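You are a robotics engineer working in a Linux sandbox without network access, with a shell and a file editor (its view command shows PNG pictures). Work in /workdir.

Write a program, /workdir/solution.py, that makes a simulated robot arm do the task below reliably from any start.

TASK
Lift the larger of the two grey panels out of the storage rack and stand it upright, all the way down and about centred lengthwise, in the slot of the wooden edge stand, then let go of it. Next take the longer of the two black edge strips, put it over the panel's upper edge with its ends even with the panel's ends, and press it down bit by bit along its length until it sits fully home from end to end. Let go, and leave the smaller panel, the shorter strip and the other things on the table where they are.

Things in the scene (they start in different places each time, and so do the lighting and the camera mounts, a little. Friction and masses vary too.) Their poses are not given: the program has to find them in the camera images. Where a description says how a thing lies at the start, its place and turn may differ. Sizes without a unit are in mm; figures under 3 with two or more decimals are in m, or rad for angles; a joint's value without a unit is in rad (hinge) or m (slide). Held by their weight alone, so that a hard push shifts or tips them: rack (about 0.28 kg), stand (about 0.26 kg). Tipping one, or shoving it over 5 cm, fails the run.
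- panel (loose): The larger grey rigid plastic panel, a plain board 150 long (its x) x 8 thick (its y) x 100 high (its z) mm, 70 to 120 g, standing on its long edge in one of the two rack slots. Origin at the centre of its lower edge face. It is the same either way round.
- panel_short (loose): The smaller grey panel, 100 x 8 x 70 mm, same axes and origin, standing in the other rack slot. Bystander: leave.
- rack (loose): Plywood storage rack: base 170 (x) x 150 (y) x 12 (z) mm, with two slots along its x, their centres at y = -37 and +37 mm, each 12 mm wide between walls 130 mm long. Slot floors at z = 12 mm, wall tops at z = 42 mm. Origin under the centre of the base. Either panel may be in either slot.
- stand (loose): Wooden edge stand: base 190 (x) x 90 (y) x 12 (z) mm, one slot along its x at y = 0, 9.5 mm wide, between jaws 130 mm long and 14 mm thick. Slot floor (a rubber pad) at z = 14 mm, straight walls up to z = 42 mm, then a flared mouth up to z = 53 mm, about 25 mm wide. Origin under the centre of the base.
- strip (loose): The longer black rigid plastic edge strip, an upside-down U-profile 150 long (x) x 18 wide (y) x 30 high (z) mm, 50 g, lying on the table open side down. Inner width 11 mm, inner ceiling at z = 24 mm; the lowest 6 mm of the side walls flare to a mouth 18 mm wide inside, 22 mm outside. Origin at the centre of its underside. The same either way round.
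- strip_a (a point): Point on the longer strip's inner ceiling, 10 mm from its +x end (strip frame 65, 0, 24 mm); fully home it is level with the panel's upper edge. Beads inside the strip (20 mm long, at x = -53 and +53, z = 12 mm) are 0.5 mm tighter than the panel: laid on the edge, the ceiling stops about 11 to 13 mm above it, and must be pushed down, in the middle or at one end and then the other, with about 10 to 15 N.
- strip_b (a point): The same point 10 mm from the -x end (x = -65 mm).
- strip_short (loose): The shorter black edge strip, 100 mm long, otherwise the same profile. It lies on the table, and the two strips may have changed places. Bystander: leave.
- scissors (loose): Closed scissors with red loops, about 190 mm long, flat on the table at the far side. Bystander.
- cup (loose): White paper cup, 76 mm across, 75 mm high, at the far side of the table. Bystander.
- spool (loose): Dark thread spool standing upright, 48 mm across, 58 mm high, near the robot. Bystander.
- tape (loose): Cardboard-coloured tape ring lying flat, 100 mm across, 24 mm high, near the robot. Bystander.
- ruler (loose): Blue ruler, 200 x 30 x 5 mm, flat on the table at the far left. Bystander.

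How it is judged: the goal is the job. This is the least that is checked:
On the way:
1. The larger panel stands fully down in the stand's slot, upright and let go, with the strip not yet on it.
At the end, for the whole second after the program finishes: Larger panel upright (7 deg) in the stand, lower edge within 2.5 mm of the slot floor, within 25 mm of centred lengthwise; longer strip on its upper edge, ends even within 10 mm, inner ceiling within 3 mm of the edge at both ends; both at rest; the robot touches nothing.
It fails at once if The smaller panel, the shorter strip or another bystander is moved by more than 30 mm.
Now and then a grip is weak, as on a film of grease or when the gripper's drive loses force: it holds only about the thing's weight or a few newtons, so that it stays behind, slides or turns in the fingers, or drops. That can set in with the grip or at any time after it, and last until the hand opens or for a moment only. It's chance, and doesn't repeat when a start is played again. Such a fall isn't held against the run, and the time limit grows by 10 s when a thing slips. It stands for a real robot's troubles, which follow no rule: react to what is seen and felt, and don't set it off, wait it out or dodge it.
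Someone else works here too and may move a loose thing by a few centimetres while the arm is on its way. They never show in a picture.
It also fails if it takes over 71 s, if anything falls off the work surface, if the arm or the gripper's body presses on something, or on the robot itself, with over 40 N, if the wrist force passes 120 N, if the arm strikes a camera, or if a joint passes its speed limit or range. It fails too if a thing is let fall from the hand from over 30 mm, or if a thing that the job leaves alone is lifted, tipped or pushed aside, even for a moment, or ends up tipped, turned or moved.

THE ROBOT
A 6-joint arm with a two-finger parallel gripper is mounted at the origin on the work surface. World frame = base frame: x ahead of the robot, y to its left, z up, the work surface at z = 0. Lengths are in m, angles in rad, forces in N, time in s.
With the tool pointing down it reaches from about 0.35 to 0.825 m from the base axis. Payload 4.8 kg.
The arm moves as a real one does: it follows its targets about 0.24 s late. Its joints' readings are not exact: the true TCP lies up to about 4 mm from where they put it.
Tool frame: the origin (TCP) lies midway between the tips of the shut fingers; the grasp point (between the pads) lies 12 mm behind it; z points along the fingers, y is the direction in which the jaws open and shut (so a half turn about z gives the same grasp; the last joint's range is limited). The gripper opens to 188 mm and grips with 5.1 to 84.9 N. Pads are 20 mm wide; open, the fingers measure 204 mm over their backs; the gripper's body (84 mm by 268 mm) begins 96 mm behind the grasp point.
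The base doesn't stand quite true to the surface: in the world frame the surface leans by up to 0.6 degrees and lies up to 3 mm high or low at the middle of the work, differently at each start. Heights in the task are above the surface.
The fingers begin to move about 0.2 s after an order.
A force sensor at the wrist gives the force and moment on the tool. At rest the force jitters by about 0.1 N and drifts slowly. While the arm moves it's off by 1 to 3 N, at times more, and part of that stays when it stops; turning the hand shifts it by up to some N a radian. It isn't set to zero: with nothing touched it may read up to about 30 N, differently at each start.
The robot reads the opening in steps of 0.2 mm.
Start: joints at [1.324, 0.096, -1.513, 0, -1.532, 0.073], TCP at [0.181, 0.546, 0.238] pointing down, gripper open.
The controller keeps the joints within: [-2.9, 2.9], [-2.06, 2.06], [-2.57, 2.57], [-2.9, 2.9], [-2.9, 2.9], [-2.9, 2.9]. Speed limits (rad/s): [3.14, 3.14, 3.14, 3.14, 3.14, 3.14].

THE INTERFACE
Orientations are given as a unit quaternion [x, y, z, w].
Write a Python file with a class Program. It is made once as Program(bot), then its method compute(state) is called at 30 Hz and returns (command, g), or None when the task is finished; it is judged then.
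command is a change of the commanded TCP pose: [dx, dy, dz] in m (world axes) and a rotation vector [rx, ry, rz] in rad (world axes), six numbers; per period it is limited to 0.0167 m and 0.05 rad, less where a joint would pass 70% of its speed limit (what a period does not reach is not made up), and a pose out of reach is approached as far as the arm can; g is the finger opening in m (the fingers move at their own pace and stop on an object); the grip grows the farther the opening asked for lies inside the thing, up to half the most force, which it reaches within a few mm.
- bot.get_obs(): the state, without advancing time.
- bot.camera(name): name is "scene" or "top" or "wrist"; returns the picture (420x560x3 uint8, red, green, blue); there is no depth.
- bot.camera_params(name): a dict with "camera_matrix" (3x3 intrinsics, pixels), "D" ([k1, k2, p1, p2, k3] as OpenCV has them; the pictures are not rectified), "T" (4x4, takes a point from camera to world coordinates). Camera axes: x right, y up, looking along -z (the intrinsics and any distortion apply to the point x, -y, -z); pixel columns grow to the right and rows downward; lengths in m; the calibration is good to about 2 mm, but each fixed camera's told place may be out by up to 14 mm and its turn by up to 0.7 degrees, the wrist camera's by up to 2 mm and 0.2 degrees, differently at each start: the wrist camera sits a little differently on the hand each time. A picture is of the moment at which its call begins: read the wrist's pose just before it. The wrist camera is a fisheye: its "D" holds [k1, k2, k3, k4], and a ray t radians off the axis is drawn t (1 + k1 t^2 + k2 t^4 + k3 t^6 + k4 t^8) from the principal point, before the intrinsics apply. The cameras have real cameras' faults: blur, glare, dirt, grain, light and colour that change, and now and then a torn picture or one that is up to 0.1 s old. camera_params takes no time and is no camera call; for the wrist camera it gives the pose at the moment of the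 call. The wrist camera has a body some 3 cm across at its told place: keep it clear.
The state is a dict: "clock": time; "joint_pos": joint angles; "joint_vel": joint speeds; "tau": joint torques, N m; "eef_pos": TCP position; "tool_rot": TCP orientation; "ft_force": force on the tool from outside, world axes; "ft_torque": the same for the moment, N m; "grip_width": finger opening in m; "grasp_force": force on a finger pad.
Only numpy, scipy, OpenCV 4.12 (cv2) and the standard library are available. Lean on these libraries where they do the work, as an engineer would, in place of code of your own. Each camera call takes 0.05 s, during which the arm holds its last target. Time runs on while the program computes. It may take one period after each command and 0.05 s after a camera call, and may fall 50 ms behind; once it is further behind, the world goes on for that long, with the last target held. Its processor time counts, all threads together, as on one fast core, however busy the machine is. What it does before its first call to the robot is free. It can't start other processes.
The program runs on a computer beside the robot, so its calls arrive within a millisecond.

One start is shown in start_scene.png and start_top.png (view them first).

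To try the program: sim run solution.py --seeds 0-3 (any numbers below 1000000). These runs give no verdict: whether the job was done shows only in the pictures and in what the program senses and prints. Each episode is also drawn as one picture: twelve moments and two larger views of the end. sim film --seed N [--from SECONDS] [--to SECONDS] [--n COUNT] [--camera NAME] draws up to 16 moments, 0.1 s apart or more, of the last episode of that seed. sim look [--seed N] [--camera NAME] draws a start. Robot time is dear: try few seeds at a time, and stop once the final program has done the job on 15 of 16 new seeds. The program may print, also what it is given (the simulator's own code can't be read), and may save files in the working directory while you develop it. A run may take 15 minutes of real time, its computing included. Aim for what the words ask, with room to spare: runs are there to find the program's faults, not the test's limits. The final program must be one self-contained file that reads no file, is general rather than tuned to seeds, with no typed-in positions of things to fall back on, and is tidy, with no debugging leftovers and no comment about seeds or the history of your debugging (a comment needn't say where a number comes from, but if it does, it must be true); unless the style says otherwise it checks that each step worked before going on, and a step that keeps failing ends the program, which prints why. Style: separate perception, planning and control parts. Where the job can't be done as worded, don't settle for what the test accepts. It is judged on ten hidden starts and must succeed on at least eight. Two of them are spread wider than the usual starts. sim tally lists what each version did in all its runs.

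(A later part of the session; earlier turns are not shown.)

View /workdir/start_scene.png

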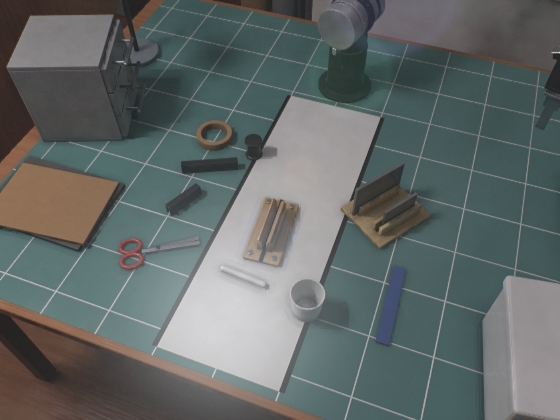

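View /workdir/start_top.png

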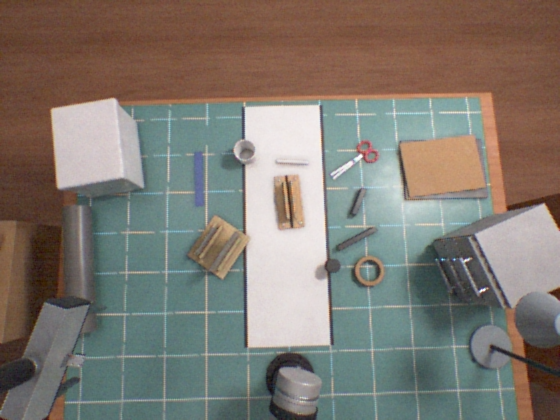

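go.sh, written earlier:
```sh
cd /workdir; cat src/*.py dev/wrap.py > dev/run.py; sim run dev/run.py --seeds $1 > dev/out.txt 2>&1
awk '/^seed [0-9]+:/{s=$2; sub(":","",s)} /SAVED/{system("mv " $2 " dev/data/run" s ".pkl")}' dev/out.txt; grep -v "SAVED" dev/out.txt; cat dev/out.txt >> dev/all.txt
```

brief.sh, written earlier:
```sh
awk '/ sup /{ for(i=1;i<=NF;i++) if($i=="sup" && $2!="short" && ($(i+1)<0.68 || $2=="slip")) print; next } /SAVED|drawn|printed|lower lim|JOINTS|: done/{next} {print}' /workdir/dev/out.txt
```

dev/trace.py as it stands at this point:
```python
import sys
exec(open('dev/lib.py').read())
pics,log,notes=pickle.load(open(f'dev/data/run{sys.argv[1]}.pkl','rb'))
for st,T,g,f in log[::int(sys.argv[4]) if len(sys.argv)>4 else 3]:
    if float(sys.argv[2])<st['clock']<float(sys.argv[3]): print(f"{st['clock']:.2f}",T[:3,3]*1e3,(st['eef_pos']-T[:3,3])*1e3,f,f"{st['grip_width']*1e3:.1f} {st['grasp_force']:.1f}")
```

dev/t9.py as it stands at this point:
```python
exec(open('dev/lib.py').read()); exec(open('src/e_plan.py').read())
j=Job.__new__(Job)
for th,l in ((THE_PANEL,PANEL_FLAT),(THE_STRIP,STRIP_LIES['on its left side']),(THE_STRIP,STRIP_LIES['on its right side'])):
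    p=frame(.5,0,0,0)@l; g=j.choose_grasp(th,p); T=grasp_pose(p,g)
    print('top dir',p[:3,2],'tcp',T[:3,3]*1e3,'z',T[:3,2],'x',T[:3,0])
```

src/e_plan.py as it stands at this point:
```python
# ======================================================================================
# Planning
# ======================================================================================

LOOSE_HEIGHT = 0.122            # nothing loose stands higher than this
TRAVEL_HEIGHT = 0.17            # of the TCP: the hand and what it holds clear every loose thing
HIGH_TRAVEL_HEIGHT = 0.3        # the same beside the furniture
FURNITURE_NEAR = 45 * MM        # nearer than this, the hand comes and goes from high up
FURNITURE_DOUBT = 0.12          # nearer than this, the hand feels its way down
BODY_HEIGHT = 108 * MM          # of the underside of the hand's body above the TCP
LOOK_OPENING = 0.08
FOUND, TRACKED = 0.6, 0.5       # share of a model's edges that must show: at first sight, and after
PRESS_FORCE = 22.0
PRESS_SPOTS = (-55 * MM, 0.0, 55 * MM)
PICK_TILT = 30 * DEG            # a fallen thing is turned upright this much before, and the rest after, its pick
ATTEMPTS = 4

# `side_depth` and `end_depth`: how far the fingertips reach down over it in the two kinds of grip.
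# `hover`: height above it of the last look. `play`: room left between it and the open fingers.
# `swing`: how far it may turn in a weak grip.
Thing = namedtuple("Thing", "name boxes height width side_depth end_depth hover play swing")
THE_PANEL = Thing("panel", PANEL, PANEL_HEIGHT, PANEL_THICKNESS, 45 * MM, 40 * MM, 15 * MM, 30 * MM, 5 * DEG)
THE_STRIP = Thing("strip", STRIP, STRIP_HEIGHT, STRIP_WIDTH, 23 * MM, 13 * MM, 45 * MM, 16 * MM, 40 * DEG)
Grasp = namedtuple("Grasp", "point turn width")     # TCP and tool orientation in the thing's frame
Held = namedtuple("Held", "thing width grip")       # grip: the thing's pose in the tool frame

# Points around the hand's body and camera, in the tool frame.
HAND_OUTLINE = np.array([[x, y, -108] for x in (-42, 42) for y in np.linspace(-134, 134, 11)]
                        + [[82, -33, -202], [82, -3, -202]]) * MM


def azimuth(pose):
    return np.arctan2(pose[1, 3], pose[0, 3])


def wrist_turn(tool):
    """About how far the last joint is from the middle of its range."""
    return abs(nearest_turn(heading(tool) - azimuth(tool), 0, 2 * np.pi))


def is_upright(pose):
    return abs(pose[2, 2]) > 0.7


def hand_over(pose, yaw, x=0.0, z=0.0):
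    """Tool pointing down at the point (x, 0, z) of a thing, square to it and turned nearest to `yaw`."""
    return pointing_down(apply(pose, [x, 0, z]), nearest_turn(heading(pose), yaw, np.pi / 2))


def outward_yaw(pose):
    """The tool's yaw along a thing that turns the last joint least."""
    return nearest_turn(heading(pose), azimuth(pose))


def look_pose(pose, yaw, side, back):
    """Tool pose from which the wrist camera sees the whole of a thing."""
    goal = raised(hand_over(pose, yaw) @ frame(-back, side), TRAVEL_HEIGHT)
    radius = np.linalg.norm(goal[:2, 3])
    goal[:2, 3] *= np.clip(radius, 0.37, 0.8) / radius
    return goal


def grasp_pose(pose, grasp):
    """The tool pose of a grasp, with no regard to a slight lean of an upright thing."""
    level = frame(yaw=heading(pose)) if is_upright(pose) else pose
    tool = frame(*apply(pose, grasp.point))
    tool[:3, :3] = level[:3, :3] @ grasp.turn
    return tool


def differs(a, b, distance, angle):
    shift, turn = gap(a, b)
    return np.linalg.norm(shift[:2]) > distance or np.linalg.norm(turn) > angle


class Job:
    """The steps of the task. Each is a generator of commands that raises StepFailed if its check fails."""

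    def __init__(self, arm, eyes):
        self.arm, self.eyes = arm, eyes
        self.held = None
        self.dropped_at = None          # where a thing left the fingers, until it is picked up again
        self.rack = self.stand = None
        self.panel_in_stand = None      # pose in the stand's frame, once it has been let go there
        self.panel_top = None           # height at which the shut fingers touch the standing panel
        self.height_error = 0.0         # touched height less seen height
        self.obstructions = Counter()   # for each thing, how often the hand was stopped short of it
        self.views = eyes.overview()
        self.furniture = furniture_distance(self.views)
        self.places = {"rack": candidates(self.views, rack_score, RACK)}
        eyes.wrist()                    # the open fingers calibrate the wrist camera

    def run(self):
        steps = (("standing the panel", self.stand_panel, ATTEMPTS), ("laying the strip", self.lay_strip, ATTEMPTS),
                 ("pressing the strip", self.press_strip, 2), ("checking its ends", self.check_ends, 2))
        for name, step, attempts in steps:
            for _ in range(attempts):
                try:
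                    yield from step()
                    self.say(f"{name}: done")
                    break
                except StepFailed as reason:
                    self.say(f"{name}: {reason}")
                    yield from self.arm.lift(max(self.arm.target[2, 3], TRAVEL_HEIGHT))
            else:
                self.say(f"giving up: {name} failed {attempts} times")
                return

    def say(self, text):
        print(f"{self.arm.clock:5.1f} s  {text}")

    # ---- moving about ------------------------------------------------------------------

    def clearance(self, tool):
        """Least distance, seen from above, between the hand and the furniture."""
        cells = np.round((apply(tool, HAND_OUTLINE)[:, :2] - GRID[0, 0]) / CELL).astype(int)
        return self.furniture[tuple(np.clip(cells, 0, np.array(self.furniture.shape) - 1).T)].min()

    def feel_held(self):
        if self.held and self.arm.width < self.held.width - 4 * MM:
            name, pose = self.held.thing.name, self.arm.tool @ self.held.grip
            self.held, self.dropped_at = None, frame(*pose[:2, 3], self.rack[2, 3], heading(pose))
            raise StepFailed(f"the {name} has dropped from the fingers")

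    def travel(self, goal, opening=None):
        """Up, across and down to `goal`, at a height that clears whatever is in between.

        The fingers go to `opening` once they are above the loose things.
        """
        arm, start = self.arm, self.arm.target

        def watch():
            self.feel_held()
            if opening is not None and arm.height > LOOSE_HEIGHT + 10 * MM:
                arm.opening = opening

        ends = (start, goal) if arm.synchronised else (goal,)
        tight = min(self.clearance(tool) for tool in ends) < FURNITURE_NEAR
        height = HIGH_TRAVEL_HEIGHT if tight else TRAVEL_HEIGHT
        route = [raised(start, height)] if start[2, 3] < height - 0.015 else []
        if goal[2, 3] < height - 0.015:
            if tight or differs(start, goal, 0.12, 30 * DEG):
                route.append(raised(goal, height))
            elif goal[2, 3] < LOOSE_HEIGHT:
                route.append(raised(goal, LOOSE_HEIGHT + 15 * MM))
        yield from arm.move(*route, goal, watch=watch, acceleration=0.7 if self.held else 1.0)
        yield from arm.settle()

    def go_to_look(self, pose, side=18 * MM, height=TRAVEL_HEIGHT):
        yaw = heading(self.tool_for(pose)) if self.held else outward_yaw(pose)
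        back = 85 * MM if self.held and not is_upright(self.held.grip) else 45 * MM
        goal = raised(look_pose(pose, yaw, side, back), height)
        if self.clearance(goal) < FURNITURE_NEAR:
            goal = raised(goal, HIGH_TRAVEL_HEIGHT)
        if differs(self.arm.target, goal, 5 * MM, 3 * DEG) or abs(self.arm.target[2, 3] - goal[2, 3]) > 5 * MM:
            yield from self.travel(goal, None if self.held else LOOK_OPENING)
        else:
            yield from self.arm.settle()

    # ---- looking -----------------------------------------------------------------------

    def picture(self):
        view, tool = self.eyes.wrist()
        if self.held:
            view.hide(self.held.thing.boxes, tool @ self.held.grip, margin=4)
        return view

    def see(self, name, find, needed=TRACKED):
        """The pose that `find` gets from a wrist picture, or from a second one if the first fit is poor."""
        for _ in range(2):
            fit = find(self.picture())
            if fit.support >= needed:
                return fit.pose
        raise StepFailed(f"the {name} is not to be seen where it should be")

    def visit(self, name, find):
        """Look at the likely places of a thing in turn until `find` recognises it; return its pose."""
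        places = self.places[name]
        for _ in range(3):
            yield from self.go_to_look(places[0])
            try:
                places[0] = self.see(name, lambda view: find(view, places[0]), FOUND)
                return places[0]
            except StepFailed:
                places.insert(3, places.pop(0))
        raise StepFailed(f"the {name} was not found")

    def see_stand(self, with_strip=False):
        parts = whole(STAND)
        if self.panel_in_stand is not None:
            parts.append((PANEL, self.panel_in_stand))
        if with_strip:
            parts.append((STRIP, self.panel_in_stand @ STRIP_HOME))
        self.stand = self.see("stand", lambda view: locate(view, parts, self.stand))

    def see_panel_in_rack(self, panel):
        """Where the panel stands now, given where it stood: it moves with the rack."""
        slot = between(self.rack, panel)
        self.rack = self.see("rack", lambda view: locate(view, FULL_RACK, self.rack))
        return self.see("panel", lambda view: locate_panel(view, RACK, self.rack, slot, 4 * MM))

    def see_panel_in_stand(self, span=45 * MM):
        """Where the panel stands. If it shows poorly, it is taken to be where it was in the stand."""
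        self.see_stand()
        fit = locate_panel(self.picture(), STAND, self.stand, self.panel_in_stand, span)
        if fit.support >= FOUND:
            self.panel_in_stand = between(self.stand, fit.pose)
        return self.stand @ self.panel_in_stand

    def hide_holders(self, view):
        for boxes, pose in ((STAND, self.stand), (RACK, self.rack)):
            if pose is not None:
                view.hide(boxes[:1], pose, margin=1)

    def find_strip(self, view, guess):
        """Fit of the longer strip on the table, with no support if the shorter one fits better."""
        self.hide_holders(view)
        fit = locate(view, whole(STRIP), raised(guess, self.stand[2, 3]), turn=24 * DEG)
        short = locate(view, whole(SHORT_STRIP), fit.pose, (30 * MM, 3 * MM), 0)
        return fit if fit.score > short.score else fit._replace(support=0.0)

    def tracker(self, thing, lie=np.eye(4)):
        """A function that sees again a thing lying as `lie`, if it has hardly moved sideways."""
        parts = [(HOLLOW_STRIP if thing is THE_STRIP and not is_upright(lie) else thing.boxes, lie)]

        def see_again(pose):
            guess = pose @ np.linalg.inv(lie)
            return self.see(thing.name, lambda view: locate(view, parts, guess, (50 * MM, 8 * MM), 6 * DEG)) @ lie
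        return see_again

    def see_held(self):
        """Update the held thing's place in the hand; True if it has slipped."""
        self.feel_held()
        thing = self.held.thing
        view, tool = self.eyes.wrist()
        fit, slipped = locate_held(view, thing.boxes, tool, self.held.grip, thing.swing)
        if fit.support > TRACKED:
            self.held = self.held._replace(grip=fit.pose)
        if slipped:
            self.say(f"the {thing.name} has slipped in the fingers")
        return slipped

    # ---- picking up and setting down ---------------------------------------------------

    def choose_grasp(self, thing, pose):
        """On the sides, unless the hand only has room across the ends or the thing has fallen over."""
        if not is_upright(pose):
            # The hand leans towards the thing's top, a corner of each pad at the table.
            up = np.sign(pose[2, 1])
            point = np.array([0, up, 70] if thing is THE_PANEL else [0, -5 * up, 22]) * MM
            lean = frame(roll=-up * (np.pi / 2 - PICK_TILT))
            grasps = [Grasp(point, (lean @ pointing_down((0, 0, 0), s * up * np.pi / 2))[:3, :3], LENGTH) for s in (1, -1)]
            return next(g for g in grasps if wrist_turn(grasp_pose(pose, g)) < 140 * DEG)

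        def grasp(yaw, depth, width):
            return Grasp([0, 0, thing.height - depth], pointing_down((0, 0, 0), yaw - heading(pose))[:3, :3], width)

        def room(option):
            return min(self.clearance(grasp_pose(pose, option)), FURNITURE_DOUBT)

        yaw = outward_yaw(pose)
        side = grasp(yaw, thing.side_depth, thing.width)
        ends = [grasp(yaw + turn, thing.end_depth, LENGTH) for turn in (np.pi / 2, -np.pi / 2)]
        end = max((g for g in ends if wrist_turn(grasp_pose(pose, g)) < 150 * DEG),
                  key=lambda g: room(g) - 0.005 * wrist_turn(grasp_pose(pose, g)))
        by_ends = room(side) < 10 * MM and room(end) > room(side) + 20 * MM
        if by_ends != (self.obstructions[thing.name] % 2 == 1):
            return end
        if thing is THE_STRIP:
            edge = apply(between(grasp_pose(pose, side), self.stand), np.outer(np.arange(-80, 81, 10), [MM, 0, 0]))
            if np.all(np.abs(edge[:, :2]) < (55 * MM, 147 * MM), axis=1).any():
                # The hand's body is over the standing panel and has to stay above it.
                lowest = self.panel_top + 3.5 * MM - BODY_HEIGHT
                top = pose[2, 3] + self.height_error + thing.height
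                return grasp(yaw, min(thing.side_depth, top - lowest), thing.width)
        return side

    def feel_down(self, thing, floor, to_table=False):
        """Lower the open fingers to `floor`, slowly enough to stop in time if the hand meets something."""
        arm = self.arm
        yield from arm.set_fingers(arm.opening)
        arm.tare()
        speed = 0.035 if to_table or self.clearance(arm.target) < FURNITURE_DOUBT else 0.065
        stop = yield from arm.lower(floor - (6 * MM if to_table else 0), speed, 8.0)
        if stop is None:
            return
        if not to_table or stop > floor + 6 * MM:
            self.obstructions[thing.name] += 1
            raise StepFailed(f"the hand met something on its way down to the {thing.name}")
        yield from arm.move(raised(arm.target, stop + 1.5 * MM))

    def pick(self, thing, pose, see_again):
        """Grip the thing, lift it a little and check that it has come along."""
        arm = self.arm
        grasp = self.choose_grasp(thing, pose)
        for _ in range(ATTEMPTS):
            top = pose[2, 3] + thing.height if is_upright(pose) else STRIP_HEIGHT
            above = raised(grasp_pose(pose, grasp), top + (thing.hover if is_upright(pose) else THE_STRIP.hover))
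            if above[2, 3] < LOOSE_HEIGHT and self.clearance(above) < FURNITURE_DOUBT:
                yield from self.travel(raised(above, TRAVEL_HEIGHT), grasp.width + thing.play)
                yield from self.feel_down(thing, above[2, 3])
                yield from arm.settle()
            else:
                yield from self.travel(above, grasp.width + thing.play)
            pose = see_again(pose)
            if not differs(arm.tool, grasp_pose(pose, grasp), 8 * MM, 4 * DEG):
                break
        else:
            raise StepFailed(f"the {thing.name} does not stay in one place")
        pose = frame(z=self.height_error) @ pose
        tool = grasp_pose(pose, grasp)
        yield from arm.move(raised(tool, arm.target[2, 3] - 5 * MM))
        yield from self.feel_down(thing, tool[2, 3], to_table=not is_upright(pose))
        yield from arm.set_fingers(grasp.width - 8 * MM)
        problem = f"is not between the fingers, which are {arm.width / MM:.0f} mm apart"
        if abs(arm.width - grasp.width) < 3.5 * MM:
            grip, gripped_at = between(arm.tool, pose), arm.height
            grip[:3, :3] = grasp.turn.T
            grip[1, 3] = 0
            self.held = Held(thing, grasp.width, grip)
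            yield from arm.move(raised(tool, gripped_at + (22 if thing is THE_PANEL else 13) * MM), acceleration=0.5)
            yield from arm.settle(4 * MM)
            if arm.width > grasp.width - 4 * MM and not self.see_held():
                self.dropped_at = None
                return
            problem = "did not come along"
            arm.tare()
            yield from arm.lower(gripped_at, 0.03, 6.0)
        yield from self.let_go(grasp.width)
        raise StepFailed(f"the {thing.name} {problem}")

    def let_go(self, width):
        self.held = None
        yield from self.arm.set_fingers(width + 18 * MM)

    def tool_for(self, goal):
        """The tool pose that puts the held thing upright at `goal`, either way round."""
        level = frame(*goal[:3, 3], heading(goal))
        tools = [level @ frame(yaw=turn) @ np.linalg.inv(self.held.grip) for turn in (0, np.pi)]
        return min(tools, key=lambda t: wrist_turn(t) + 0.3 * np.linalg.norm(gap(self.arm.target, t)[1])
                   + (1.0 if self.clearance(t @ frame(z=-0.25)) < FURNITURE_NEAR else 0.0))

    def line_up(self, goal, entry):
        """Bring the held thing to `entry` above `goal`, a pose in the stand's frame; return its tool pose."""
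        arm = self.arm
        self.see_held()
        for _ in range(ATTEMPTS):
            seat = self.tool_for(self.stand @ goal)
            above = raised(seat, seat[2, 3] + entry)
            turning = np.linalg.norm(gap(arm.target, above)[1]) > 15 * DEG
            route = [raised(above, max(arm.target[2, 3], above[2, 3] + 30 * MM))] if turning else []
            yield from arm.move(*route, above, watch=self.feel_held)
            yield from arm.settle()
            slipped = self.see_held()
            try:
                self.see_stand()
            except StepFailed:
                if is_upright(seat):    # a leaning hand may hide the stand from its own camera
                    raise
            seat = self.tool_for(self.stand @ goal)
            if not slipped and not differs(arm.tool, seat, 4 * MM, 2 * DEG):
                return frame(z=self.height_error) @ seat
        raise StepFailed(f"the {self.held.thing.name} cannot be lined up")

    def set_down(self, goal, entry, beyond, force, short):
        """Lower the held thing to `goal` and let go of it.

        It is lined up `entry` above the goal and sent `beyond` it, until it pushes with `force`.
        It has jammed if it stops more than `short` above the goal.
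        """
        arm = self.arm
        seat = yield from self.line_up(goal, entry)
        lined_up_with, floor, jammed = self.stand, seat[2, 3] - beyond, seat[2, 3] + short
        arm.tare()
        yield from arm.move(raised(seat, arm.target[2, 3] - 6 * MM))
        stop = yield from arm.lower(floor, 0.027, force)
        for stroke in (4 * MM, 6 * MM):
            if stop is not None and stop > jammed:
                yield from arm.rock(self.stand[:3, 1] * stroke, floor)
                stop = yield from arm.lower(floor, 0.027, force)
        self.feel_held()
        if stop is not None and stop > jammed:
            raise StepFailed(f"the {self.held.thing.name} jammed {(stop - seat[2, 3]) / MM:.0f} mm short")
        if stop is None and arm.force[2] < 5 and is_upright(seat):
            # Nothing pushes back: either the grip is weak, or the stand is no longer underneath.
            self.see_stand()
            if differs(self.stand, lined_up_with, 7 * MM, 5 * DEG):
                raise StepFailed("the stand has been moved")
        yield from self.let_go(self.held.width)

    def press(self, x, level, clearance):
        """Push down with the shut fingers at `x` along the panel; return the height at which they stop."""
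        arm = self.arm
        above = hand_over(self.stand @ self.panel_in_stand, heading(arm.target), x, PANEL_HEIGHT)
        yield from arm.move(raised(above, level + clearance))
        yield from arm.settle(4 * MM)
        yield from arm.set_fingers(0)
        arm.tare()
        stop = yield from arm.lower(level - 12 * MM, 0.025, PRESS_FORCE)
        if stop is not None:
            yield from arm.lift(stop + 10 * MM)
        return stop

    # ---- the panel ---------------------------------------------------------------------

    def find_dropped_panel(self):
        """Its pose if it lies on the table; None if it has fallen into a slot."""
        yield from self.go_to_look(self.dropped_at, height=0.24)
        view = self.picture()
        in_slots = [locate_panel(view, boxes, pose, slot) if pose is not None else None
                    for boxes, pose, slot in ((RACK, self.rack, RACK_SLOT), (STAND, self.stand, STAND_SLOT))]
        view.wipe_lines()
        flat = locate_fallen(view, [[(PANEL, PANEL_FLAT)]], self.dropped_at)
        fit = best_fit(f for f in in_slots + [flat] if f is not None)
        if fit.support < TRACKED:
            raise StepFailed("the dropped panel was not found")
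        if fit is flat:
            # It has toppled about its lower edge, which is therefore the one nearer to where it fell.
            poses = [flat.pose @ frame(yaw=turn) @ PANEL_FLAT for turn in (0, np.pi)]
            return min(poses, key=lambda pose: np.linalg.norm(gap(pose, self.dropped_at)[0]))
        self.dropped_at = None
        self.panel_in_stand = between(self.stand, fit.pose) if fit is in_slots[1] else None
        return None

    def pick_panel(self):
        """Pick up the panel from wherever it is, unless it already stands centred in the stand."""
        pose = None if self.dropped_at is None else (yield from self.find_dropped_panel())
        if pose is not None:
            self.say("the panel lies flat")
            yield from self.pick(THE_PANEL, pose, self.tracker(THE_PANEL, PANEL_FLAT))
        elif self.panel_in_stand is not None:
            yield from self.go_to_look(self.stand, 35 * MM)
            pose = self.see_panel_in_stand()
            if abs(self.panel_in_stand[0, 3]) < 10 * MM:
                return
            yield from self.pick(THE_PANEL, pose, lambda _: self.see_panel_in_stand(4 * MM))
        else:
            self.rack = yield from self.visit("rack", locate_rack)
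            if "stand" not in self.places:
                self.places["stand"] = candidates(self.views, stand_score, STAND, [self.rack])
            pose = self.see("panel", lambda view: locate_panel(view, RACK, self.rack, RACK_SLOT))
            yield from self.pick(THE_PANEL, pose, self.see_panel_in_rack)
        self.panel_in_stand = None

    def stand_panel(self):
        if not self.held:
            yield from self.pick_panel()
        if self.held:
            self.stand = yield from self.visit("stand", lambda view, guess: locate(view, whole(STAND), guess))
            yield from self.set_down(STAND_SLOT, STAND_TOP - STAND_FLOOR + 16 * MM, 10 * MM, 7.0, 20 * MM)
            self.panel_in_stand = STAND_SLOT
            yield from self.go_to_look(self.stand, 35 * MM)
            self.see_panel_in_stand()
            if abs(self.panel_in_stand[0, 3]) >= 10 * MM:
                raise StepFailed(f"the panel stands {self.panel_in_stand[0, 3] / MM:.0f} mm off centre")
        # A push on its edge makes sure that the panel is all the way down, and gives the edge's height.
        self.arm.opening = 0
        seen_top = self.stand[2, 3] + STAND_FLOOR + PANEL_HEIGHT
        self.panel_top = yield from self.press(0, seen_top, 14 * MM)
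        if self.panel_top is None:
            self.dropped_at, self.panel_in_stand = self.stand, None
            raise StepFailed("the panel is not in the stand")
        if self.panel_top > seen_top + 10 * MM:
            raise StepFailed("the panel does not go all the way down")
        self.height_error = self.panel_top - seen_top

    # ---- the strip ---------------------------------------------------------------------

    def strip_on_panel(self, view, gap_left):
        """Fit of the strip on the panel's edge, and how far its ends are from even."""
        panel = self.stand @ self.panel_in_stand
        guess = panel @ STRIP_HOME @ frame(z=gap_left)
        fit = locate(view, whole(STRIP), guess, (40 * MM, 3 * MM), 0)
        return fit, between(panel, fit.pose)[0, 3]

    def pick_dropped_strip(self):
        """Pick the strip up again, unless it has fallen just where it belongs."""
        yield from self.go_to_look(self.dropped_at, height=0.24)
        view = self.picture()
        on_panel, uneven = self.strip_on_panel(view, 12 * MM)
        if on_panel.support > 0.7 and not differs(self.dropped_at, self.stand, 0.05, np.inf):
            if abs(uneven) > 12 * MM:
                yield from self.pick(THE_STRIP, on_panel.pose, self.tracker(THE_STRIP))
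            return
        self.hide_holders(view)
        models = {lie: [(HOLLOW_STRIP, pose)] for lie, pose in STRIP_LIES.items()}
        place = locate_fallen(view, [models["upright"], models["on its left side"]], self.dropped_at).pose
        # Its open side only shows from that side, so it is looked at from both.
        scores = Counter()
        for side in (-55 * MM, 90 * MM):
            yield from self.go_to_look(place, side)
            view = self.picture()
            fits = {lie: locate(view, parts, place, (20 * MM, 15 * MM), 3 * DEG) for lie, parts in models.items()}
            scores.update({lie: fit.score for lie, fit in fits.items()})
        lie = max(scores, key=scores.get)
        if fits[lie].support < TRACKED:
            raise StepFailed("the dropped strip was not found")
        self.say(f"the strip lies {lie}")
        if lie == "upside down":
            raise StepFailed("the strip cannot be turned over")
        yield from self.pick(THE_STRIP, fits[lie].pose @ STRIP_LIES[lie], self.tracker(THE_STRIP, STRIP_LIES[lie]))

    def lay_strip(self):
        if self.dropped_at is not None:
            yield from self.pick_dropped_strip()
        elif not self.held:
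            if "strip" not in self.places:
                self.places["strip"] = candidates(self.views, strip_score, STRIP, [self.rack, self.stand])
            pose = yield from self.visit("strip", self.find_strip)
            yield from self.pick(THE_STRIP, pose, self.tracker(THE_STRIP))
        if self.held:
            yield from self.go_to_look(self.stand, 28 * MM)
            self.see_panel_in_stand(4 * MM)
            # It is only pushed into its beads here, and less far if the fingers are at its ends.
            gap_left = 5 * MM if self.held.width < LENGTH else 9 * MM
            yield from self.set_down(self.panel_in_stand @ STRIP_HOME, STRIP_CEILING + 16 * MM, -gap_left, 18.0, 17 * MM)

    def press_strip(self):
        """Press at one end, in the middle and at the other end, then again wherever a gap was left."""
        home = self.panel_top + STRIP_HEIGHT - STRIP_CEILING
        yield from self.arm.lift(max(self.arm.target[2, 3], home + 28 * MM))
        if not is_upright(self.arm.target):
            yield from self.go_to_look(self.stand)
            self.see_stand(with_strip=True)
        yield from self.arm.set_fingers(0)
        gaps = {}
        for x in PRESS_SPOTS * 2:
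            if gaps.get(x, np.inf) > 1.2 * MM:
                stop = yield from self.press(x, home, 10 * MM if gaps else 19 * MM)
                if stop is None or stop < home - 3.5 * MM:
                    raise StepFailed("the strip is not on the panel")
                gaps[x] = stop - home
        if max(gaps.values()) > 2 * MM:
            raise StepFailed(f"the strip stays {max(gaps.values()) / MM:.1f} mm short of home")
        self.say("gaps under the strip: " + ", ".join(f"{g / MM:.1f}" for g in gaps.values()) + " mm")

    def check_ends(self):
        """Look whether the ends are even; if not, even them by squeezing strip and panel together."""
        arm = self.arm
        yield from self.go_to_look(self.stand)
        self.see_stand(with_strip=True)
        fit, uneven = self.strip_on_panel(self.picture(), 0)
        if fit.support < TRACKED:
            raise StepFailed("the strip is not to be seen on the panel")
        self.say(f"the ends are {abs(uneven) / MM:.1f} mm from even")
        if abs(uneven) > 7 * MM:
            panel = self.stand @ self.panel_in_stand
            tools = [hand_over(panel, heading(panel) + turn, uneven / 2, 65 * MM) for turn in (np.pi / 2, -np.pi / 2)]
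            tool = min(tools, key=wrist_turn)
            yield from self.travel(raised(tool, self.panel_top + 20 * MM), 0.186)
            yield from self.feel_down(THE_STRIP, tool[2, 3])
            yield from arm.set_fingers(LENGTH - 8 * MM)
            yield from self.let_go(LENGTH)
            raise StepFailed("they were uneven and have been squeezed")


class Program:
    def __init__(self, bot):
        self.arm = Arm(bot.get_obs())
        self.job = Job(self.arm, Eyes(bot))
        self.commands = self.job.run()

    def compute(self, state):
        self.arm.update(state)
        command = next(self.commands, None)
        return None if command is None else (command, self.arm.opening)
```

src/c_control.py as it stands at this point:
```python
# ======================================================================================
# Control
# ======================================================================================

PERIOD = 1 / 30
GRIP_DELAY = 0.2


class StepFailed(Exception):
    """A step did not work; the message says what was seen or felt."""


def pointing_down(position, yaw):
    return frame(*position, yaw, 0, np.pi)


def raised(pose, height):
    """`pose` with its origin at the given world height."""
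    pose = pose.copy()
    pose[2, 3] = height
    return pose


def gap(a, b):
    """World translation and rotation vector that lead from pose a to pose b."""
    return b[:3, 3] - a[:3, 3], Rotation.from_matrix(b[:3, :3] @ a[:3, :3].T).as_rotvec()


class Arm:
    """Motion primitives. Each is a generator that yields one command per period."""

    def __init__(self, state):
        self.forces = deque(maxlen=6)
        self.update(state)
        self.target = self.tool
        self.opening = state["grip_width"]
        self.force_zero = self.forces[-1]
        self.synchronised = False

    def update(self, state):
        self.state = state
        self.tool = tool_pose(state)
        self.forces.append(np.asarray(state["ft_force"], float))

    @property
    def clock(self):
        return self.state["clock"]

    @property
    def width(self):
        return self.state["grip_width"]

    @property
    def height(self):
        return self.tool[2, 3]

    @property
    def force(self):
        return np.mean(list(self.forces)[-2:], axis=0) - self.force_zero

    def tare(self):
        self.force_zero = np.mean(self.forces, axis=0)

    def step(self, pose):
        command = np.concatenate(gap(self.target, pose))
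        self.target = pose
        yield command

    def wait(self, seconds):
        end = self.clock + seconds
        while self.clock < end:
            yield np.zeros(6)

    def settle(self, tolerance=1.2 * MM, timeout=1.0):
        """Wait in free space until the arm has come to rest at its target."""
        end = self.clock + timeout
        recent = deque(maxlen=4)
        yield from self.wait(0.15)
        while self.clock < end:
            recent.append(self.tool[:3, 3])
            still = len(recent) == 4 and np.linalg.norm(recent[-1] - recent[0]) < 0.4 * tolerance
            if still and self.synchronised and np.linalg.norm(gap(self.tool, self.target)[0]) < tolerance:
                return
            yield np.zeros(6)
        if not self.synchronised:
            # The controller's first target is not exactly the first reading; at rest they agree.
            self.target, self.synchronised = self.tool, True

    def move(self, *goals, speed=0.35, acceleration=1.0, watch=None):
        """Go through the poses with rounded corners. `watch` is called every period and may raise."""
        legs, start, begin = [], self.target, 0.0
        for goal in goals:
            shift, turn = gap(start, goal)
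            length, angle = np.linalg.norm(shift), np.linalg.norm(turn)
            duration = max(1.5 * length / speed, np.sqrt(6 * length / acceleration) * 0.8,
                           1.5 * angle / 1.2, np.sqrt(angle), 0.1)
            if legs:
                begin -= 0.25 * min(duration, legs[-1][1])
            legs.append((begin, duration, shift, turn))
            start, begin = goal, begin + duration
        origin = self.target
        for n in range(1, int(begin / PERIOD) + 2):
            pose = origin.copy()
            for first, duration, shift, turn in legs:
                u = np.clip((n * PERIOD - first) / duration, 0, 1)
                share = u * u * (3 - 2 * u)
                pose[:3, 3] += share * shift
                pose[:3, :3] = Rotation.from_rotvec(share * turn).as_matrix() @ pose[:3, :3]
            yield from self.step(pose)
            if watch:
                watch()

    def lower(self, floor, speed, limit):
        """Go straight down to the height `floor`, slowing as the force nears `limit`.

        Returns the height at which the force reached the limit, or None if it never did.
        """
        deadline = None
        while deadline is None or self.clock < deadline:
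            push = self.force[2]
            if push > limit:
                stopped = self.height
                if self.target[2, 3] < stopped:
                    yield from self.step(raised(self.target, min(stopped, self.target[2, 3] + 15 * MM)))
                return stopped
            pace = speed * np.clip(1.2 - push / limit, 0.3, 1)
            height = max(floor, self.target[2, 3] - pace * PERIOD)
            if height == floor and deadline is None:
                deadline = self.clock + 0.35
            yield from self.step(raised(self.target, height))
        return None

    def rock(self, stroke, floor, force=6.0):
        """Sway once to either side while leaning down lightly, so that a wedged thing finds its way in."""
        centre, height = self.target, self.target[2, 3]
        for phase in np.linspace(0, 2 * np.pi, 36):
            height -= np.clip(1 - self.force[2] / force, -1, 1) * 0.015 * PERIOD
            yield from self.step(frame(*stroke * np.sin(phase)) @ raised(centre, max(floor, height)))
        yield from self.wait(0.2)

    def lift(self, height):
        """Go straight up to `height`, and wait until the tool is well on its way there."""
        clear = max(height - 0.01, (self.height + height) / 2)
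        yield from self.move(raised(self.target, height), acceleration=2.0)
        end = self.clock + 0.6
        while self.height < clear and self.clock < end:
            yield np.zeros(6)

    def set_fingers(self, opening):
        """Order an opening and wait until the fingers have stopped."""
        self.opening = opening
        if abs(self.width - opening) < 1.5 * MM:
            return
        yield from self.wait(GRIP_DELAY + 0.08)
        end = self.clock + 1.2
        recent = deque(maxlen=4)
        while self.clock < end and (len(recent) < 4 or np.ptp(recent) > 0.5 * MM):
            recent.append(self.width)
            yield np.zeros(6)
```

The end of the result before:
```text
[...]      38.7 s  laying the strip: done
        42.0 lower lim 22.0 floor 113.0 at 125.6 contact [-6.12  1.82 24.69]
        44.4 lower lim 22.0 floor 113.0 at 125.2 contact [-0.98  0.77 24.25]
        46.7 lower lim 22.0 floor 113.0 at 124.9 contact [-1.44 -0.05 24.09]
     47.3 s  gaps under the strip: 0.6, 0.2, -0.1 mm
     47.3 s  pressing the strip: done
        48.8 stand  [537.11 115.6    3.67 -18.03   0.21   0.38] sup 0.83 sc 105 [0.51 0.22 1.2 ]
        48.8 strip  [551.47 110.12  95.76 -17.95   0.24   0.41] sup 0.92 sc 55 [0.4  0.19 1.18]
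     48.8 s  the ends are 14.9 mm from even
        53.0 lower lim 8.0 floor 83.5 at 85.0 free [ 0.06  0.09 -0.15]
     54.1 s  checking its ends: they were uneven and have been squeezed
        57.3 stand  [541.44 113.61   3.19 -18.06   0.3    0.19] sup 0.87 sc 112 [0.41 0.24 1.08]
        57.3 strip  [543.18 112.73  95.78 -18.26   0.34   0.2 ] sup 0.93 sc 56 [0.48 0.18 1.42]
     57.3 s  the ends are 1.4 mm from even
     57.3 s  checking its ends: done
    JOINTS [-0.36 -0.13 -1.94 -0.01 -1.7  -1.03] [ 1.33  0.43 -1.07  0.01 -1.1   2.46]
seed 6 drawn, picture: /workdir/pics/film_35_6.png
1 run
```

```bash
cd /workdir; python3 - <<'E'
exec(open('dev/lib.py').read())
pics,log,notes=pickle.load(open(f'dev/data/run7.pkl','rb'))
ims=[]
for t,name,i,pose,clear,boxes,P,sup in notes:
    if (name=='slip' and t>40) or abs(t-38.7)<.1:
        v=View(pics[i][2],pics[i][1],True); v.pose=pose; v.clear=clear
        ims.append(np.vstack([cv2.resize(np.clip(v.image[150:310,100:500,::-1]*1.8,0,255).astype('u1'),None,fx=2,fy=2),draw(v,[([Box(*b) for b in boxes],P)],k=2,size=(400,160),center=(300,230))]))
tile(ims,2)
E
python3 dev/trace.py 7 40.5 44 5
```

View /workdir/dev/m.png

```text
40.56 [ 536.75 -218.55   14.  ] [0.29 0.42 9.32] [ 0.09 -0.34 -0.52] 166.1 0.0
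40.73 [ 536.75 -218.55    8.17] [0.33 0.49 9.32] [-0.38 -0.39 -0.35] 166.1 0.0
40.89 [ 536.75 -218.55    2.33] [0.37 0.56 9.33] [ 0.15 -0.26 -0.7 ] 166.1 0.0
41.06 [ 536.75 -218.55    1.42] [0.52 0.49 5.99] [-0.98 -1.23  5.84] 166.1 3.5
41.23 [ 536.75 -218.55    8.66] [ 0.39  0.59 -1.63] [0.07 1.33 8.81] 166.1 4.4
41.39 [ 536.75 -218.55    8.66] [ 0.43  0.68 -1.66] [-1.17  0.03  9.07] 166.1 4.6
41.56 [ 536.75 -218.55    8.66] [ 2.57  2.14 -1.67] [ 4.06 -1.82  9.  ] 151.1 4.8
41.73 [ 536.75 -218.55    9.06] [ 2.66  2.56 -2.06] [ 3.83 -2.59  9.64] 149.4 46.4
41.89 [ 536.75 -218.55   17.23] [  2.62   2.55 -10.24] [ 4.17 -2.34  9.17] 149.4 46.3
42.06 [ 536.75 -218.55   20.  ] [  0.21   2.64 -11.54] [ 1.2   0.56 -0.73] 149.4 42.5
42.23 [ 536.75 -218.55   20.  ] [-2.86 -0.26 -6.22] [ 0.37 -0.04 -0.3 ] 149.4 42.4
42.39 [ 536.75 -218.55   20.  ] [-1.7   0.04 -2.65] [-0.3  -0.64 -0.56] 149.4 42.4
42.61 [ 536.75 -218.55   17.  ] [-0.56  0.01  2.25] [ 0.14  0.19 -0.15] 149.4 42.4
42.77 [ 536.75 -218.55   12.  ] [-0.31  0.19  7.38] [ 0.14  0.17 -0.02] 149.4 42.5
42.94 [ 536.75 -218.55    7.  ] [ 1.08 -0.52 11.59] [ 0.04 -0.1   0.1 ] 149.4 42.5
43.11 [ 536.75 -218.55    7.  ] [ 1.8  -0.9   6.26] [ 0.41 -0.13  0.27] 149.4 42.4
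43.27 [ 536.75 -218.55    7.  ] [ 1.39 -0.59  2.64] [ 0.47  0.2  -0.13] 149.4 42.5
43.44 [ 536.75 -218.55    7.  ] [ 0.75 -0.17  0.99] [ 0.25 -0.22  0.44] 149.4 42.8
43.61 [ 536.75 -218.55    7.  ] [-0.23 -0.48  0.82] [-2.74 -0.16  3.35] 162.7 1.7
43.77 [ 536.75 -218.55    7.  ] [-1.59 -1.16  0.93] [-3.01  1.25  3.86] 167.7 1.8
43.94 [ 536.75 -218.55   16.06] [-1.67 -1.12 -8.26] [-2.97  0.21  5.39] 168.0 2.6
```

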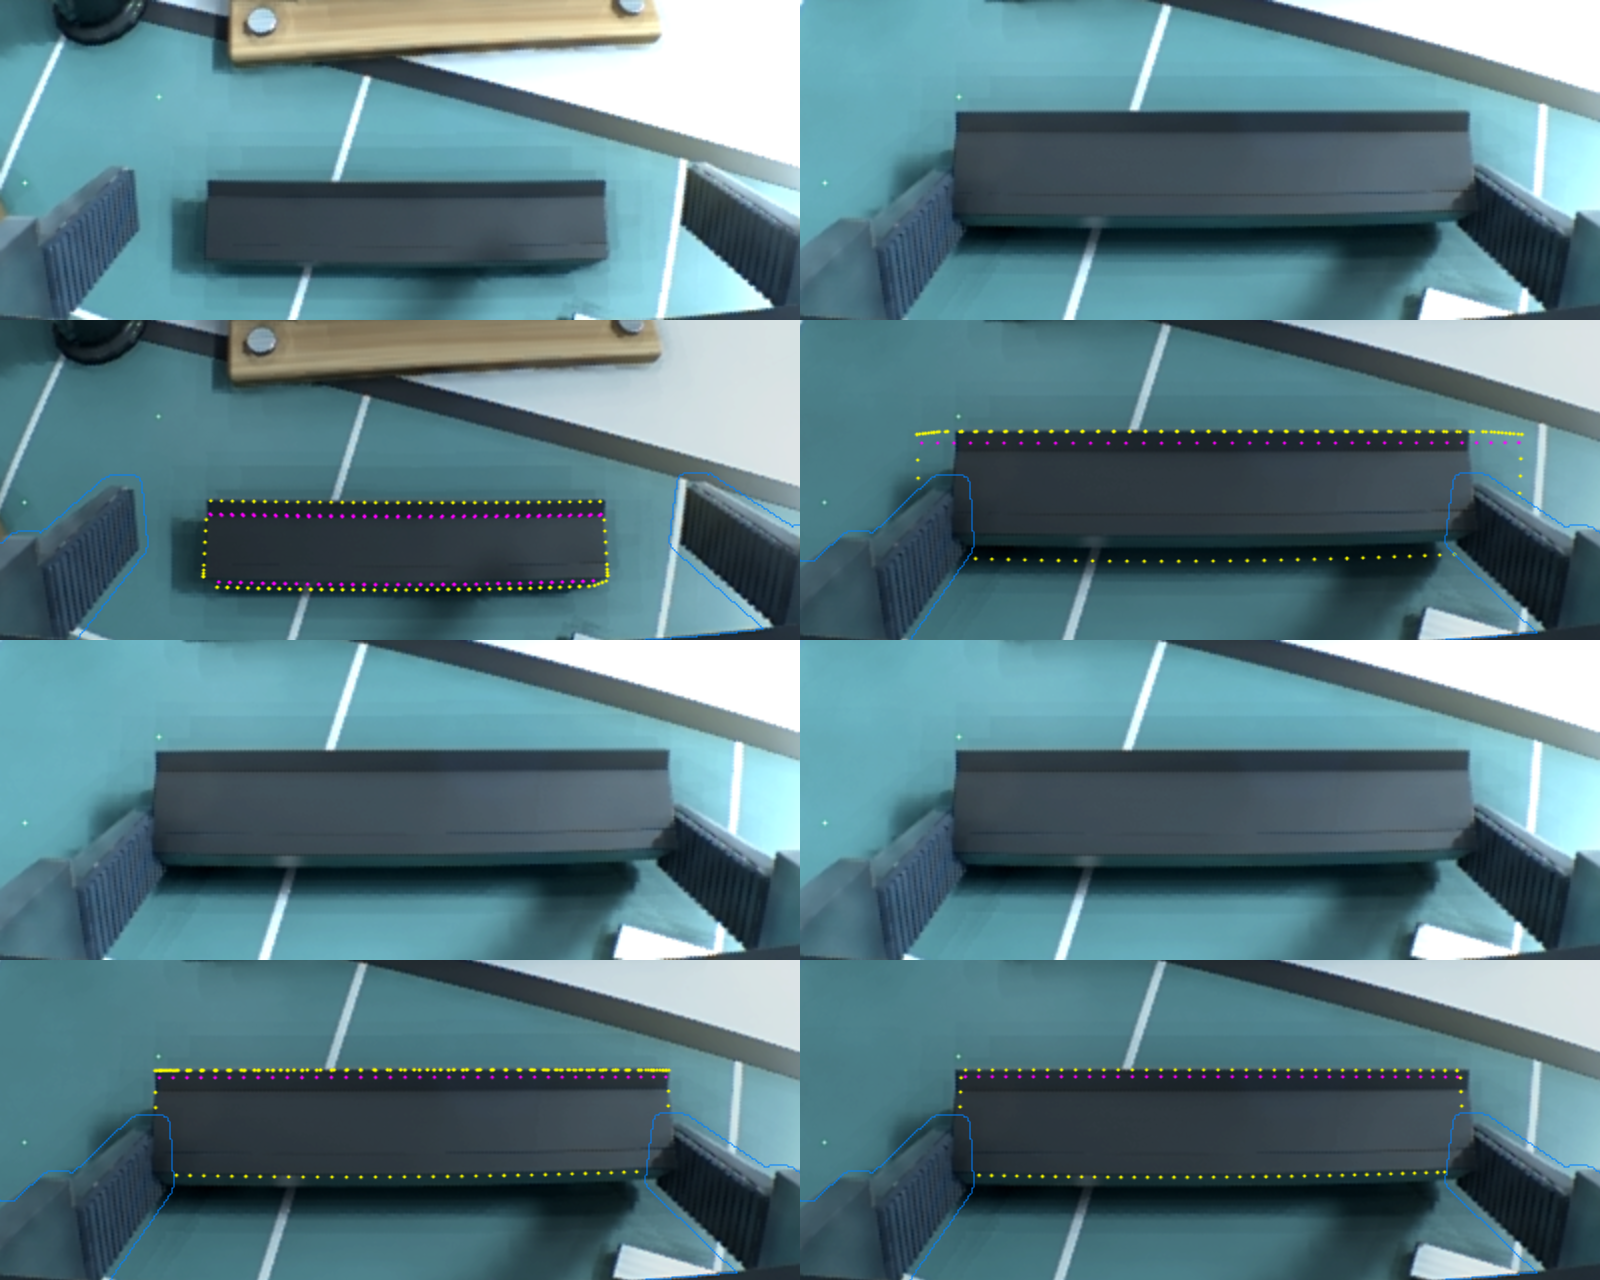

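```bash
cd /workdir; python3 - <<'E'
s=open('src/e_plan.py').read()
def rep(a,b,n=1):
    global s
    assert s.count(a)>=1,a
    s=s.replace(a,b)
rep('''    """About how far the last joint is from the middle of its range."""
    return abs(nearest_turn(heading(tool) - azimuth(tool), 0, 2 * np.pi))''','''    """About how far the hand is turned from the middle of the last joint's range."""
    return nearest_turn(heading(tool) - azimuth(tool), 0, 2 * np.pi)''')
rep('''def outward_yaw(pose):
    """The tool's yaw along a thing that turns the last joint least."""
    return nearest_turn(heading(pose), azimuth(pose))


''','')
rep('''    def feel_held(self):''','''    def effort(self, tool):
        """Cost of a tool pose: the last joint's turn, and less so the turn needed to get there."""
        return abs(wrist_turn(tool)) + 0.3 * np.linalg.norm(gap(self.arm.target, tool)[1])

    def yaw_along(self, pose):
        return heading(min((hand_over(pose, heading(pose) + turn) for turn in (0, np.pi)), key=self.effort))

    def feel_held(self):''')
rep("outward_yaw(pose)","self.yaw_along(pose)")
rep("if wrist_turn(grasp_pose(pose, g)) <","if abs(wrist_turn(grasp_pose(pose, g))) <")
rep("0.005 * wrist_turn(grasp_pose(pose, g)))","0.005 * self.effort(grasp_pose(pose, g)))")
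rep('''key=lambda t: wrist_turn(t) + 0.3 * np.linalg.norm(gap(self.arm.target, t)[1])
                   + (1.0 if self.clearance(t @ frame(z=-0.25)) < FURNITURE_NEAR else 0.0))''','''key=lambda t: self.effort(t) + (self.clearance(t @ frame(z=-0.25)) < FURNITURE_NEAR))''')
rep('''        """The tool pose that puts the held thing upright at `goal`, either way round."""''','''        """The tool pose that puts the held thing upright at `goal`, with the wrist away from the furniture."""''')
rep("tool = min(tools, key=wrist_turn)","tool = min(tools, key=self.effort)")
rep('''        if goal[2, 3] < height - 0.015:
            if tight''','''        turn = wrist_turn(goal) - wrist_turn(start) + azimuth(goal) - azimuth(start)
        if abs(turn) > 150 * DEG:       # the shortest way round might lead past the last joint's limit
            route.append(pointing_down([*(start + goal)[:2, 3] / 2, height], heading(start) + turn / 2))
        if goal[2, 3] < height - 0.015:
            if tight''')
rep('''        thing = self.held.thing
        view, tool''','''        if not is_upright(self.held.grip):
            return False                # seen askew, its outline is too poor a guide
        thing = self.held.thing
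        view, tool''')
rep('''            if arm.width > grasp.width - 4 * MM and not self.see_held():''','''            if arm.width > grasp.width - 4 * MM and arm.state["grasp_force"] > WEAK_GRIP and not self.see_held():''')
rep('"did not come along"','"is not held firmly"')
rep("PRESS_FORCE = 22.0\n","WEAK_GRIP = 8.0                 # pad force below which a grip is taken again\nPRESS_FORCE = 22.0\n")
rep('''            raise StepFailed("the strip cannot be turned over")
''','''            raise StepFailed("the strip cannot be turned over")
        if lie == "upright":
            self.places["strip"][0], self.dropped_at = fits[lie].pose, None
''')
rep('''                    raise StepFailed("the strip is not on the panel")
''','''                    self.dropped_at = self.stand
                    raise StepFailed("the strip is not on the panel")
''')
rep('''        home = self.panel_top + STRIP_HEIGHT - STRIP_CEILING
''','''        if self.dropped_at is not None or self.held:
            yield from self.lay_strip()
        home = self.panel_top + STRIP_HEIGHT - STRIP_CEILING
''')
rep('''                yield from self.pick(THE_STRIP, on_panel.pose, self.tracker(THE_STRIP))
            return''','''                yield from self.pick(THE_STRIP, on_panel.pose, self.tracker(THE_STRIP))
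            self.dropped_at = None
            return''')
open('src/e_plan.py','w').write(s)
E
bash dev/go.sh 7 dev/inj_strip2.py | awk '/INJECT/{p=1} /^seed/{p=0} p||/^seed|peaks/' | grep -v hollow
```

```text
seed 7: ran (66.62 s, 4.83 s of it while the program computed)
  peaks (forces smoothed over 0.04 s; joint_speed as a share of its limit): {'wrist_N': 25.81, 'joint_speed': 0.48}
    INJECT drop 27.9583
        29.1 stand  [518.8  -89.22   0.92  20.12  -0.12   0.04] sup 0.92 sc 118 [0.33 0.27 0.94]
        29.1 panel  [518.51 -89.29  15.88  20.27  -0.09   0.04] sup 0.94 sc 57 [0.63 0.9  0.89]
     29.1 s  laying the strip: the strip has dropped from the fingers
        31.2 strip  [513.6  -88.37 102.95  20.09  -0.09   0.01] sup 0.68 sc 36 [0.65 0.35 2.07]
        31.2 fallen [ 527.67 -210.89    5.17   17.65   -0.      0.04] sup 0.70 sc 74 [0.42 0.42 1.8 ]
     35.3 s  the strip lies on its right side
        41.2 lower lim 8.0 floor 1.0 at 7.0 contact [-2.91 -1.85  9.49]
        47.4 stand  [519.37 -87.37   0.89  20.11  -0.16   0.39] sup 0.85 sc 145 [0.32 0.23 0.88]
        47.4 panel  [518.97 -87.56  16.21  20.27  -0.14   0.42] sup 0.94 sc 59 [0.62 0.86 0.88]
        50.2 stand  [518.32 -85.96   0.53  20.45  -0.16   0.41] sup 0.70 sc 99 [0.24 0.54 0.32]
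        51.9 lower lim 18.0 floor 122.9 at 127.0 free [ 0.16 -0.65 10.05]
     52.5 s  laying the strip: done
        55.9 stand  [518.78 -89.1    0.54  21.15  -0.19   0.74] sup 0.70 sc 79 [0.5  0.25 1.24]
        58.5 lower lim 22.0 floor 110.6 at 123.6 contact [-3.55  0.51 25.02]
        60.9 lower lim 22.0 floor 110.6 at 122.8 contact [-0.38  2.52 24.46]
        63.2 lower lim 22.0 floor 110.6 at 123.2 contact [-1.29  0.   25.45]
     63.7 s  gaps under the strip: 1.1, 0.2, 0.7 mm
     63.7 s  pressing the strip: done
        65.1 stand  [514.94 -90.06  -0.16  20.88  -0.14   0.49] sup 0.90 sc 121 [0.36 0.24 0.97]
        65.1 strip  [514.67 -90.81  91.91  20.88  -0.11   0.52] sup 0.89 sc 52 [0.45 0.2  1.32]
     65.1 s  the ends are 0.1 mm from even
     65.1 s  checking its ends: done
    WEAKFORCE (41.4, 5) (41.5, 5) (41.6, 5) 10
    JOINTS [-0.58 -0.18 -1.93 -0.01 -2.06 -2.52] [ 1.32  0.7  -1.21  0.69 -1.13  1.27]
seed 7 drawn, picture: /workdir/pics/film_36_7.png
```

```bash
cd /workdir; python3 - <<'E'
s=open('src/e_plan.py').read()
s=s.replace("on_panel.support > 0.7 and","on_panel.support > 0.78 and")
s=s.replace("self.held.thing.name, self.arm.tool @ self.held.grip","self.held.thing.name, self.arm.last_gripping @ self.held.grip")
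open('src/e_plan.py','w').write(s)
s=open('src/c_control.py').read()
s=s.replace('''        self.target = self.tool
        self.opening''','''        self.target = self.last_gripping = self.tool
        self.opening''')
s=s.replace('''        self.forces.append(''','''        if state["grasp_force"] > 1 and state["grip_width"] > 5 * MM:
            self.last_gripping = self.tool
        self.forces.append(''')
open('src/c_control.py','w').write(s)
E
bash dev/go.sh 100-107 >/dev/null; bash dev/brief.sh
```

```text
seed 100: ran (59.99 s, 3.02 s of it while the program computed)
  peaks (forces smoothed over 0.04 s; joint_speed as a share of its limit): {'wrist_N': 28.55, 'joint_speed': 0.25}
     11.2 s  standing the panel: the panel is not held firmly
     56.8 s  gaps under the strip: 0.3, 0.3, 0.0 mm
     58.4 s  the ends are 0.7 mm from even
    WEAKFORCE (9.0, 2) (40.8, 8) (44.8, 8) 214
seed 101: ran (46.91 s, 2.61 s of it while the program computed)
  peaks (forces smoothed over 0.04 s; joint_speed as a share of its limit): {'wrist_N': 28.87, 'joint_speed': 0.32}
     44.3 s  gaps under the strip: -0.4, 0.3, 0.8 mm
     45.4 s  the ends are 0.1 mm from even
seed 102: ran (47.96 s, 2.66 s of it while the program computed)
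  peaks (forces smoothed over 0.04 s; joint_speed as a share of its limit): {'wrist_N': 28.65, 'joint_speed': 0.27}; upsets: ['stand was moved 26 mm at 9.7 s']
        30.8 slip   [  0.08  -0.05  14.43  -0.04   0.28 180.  ] sup 0.98 sc 43 [0.59 0.21 2.54]
     30.8 s  the strip has slipped in the fingers
     45.3 s  gaps under the strip: -0.1, 0.3, 0.4 mm
     46.4 s  the ends are 1.5 mm from even
seed 103: ran (54.28 s, 2.26 s of it while the program computed)
  peaks (forces smoothed over 0.04 s; joint_speed as a share of its limit): {'wrist_N': 27.31, 'joint_speed': 0.39}; upsets: ['stand was moved 18 mm at 3.0 s']
        23.3 strip  [633.68  94.07  -2.06  16.39  -0.01   0.06] sup 0.64 sc 30 [0.56 0.28 2.75]
     24.1 s  laying the strip: the hand met something on its way down to the strip
        29.1 strip  [639.25  93.72  -1.43  15.6    0.    -0.06] sup 0.55 sc 23 [0.79 0.55 1.97]
     31.7 s  laying the strip: the strip is not between the fingers, which are 142 mm apart
        38.3 strip  [628.45  90.8   -1.27  15.48   0.01  -0.06] sup 0.55 sc 23 [0.77 0.71 2.52]
     40.8 s  laying the strip: the strip is not between the fingers, which are 142 mm apart
     52.0 s  laying the strip: the strip is not between the fingers, which are 142 mm apart
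     53.0 s  giving up: laying the strip failed 4 times
seed 104: ran (45.43 s, 2.96 s of it while the program computed)
  peaks (forces smoothed over 0.04 s; joint_speed as a share of its limit): {'wrist_N': 30.7, 'joint_speed': 0.2}
     42.8 s  gaps under the strip: 0.3, 0.2, -0.0 mm
     43.9 s  the ends are 0.8 mm from even
    WEAKFORCE (9.3, 24) (12.0, 24) (14.7, 24) 157
seed 105: ran (47.47 s, 2.5 s of it while the program computed)
  peaks (forces smoothed over 0.04 s; joint_speed as a share of its limit): {'wrist_N': 29.39, 'joint_speed': 0.41}; upsets: ['stand was moved 29 mm at 11.5 s']
     44.9 s  gaps under the strip: 0.3, 0.3, 0.1 mm
     45.9 s  the ends are 0.3 mm from even
seed 106: ran (45.99 s, 3.16 s of it while the program computed)
  peaks (forces smoothed over 0.04 s; joint_speed as a share of its limit): {'wrist_N': 27.57, 'joint_speed': 0.31}
        30.6 panel  [ 582.64 -128.85   15.77    6.45    0.03    0.31] sup 0.66 sc 26 [0.67 0.87 1.08]
     42.8 s  gaps under the strip: 0.4, 0.2, 0.7 mm
     44.3 s  the ends are 0.1 mm from even
seed 107: ran (66.31 s, 3.86 s of it while the program computed)
  peaks (forces smoothed over 0.04 s; joint_speed as a share of its limit): {'wrist_N': 27.7, 'joint_speed': 0.46}
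         9.5 slip   [  9.07   0.01  83.36  -0.04   3.88 180.  ] sup 0.91 sc 39 [0.38 0.26 3.54]
      9.5 s  the panel has slipped in the fingers
     11.2 s  standing the panel: the panel is not held firmly
        18.4 slip   [  7.62   0.04  65.54  -0.04   4.78 179.99] sup 0.93 sc 37 [0.32 0.26 3.13]
     18.4 s  the panel has slipped in the fingers
     20.1 s  standing the panel: the panel is not held firmly
        48.9 slip   [  1.1    0.1   16.79   0.02   2.73 179.98] sup 0.80 sc 42 [0.24 0.22 2.84]
     48.9 s  the strip has slipped in the fingers
     63.7 s  gaps under the strip: 0.2, 0.2, 0.1 mm
     64.7 s  the ends are 0.2 mm from even
    WEAKFORCE (8.9, 8) (9.9, 8) (18.0, 11) 64
8 run
```

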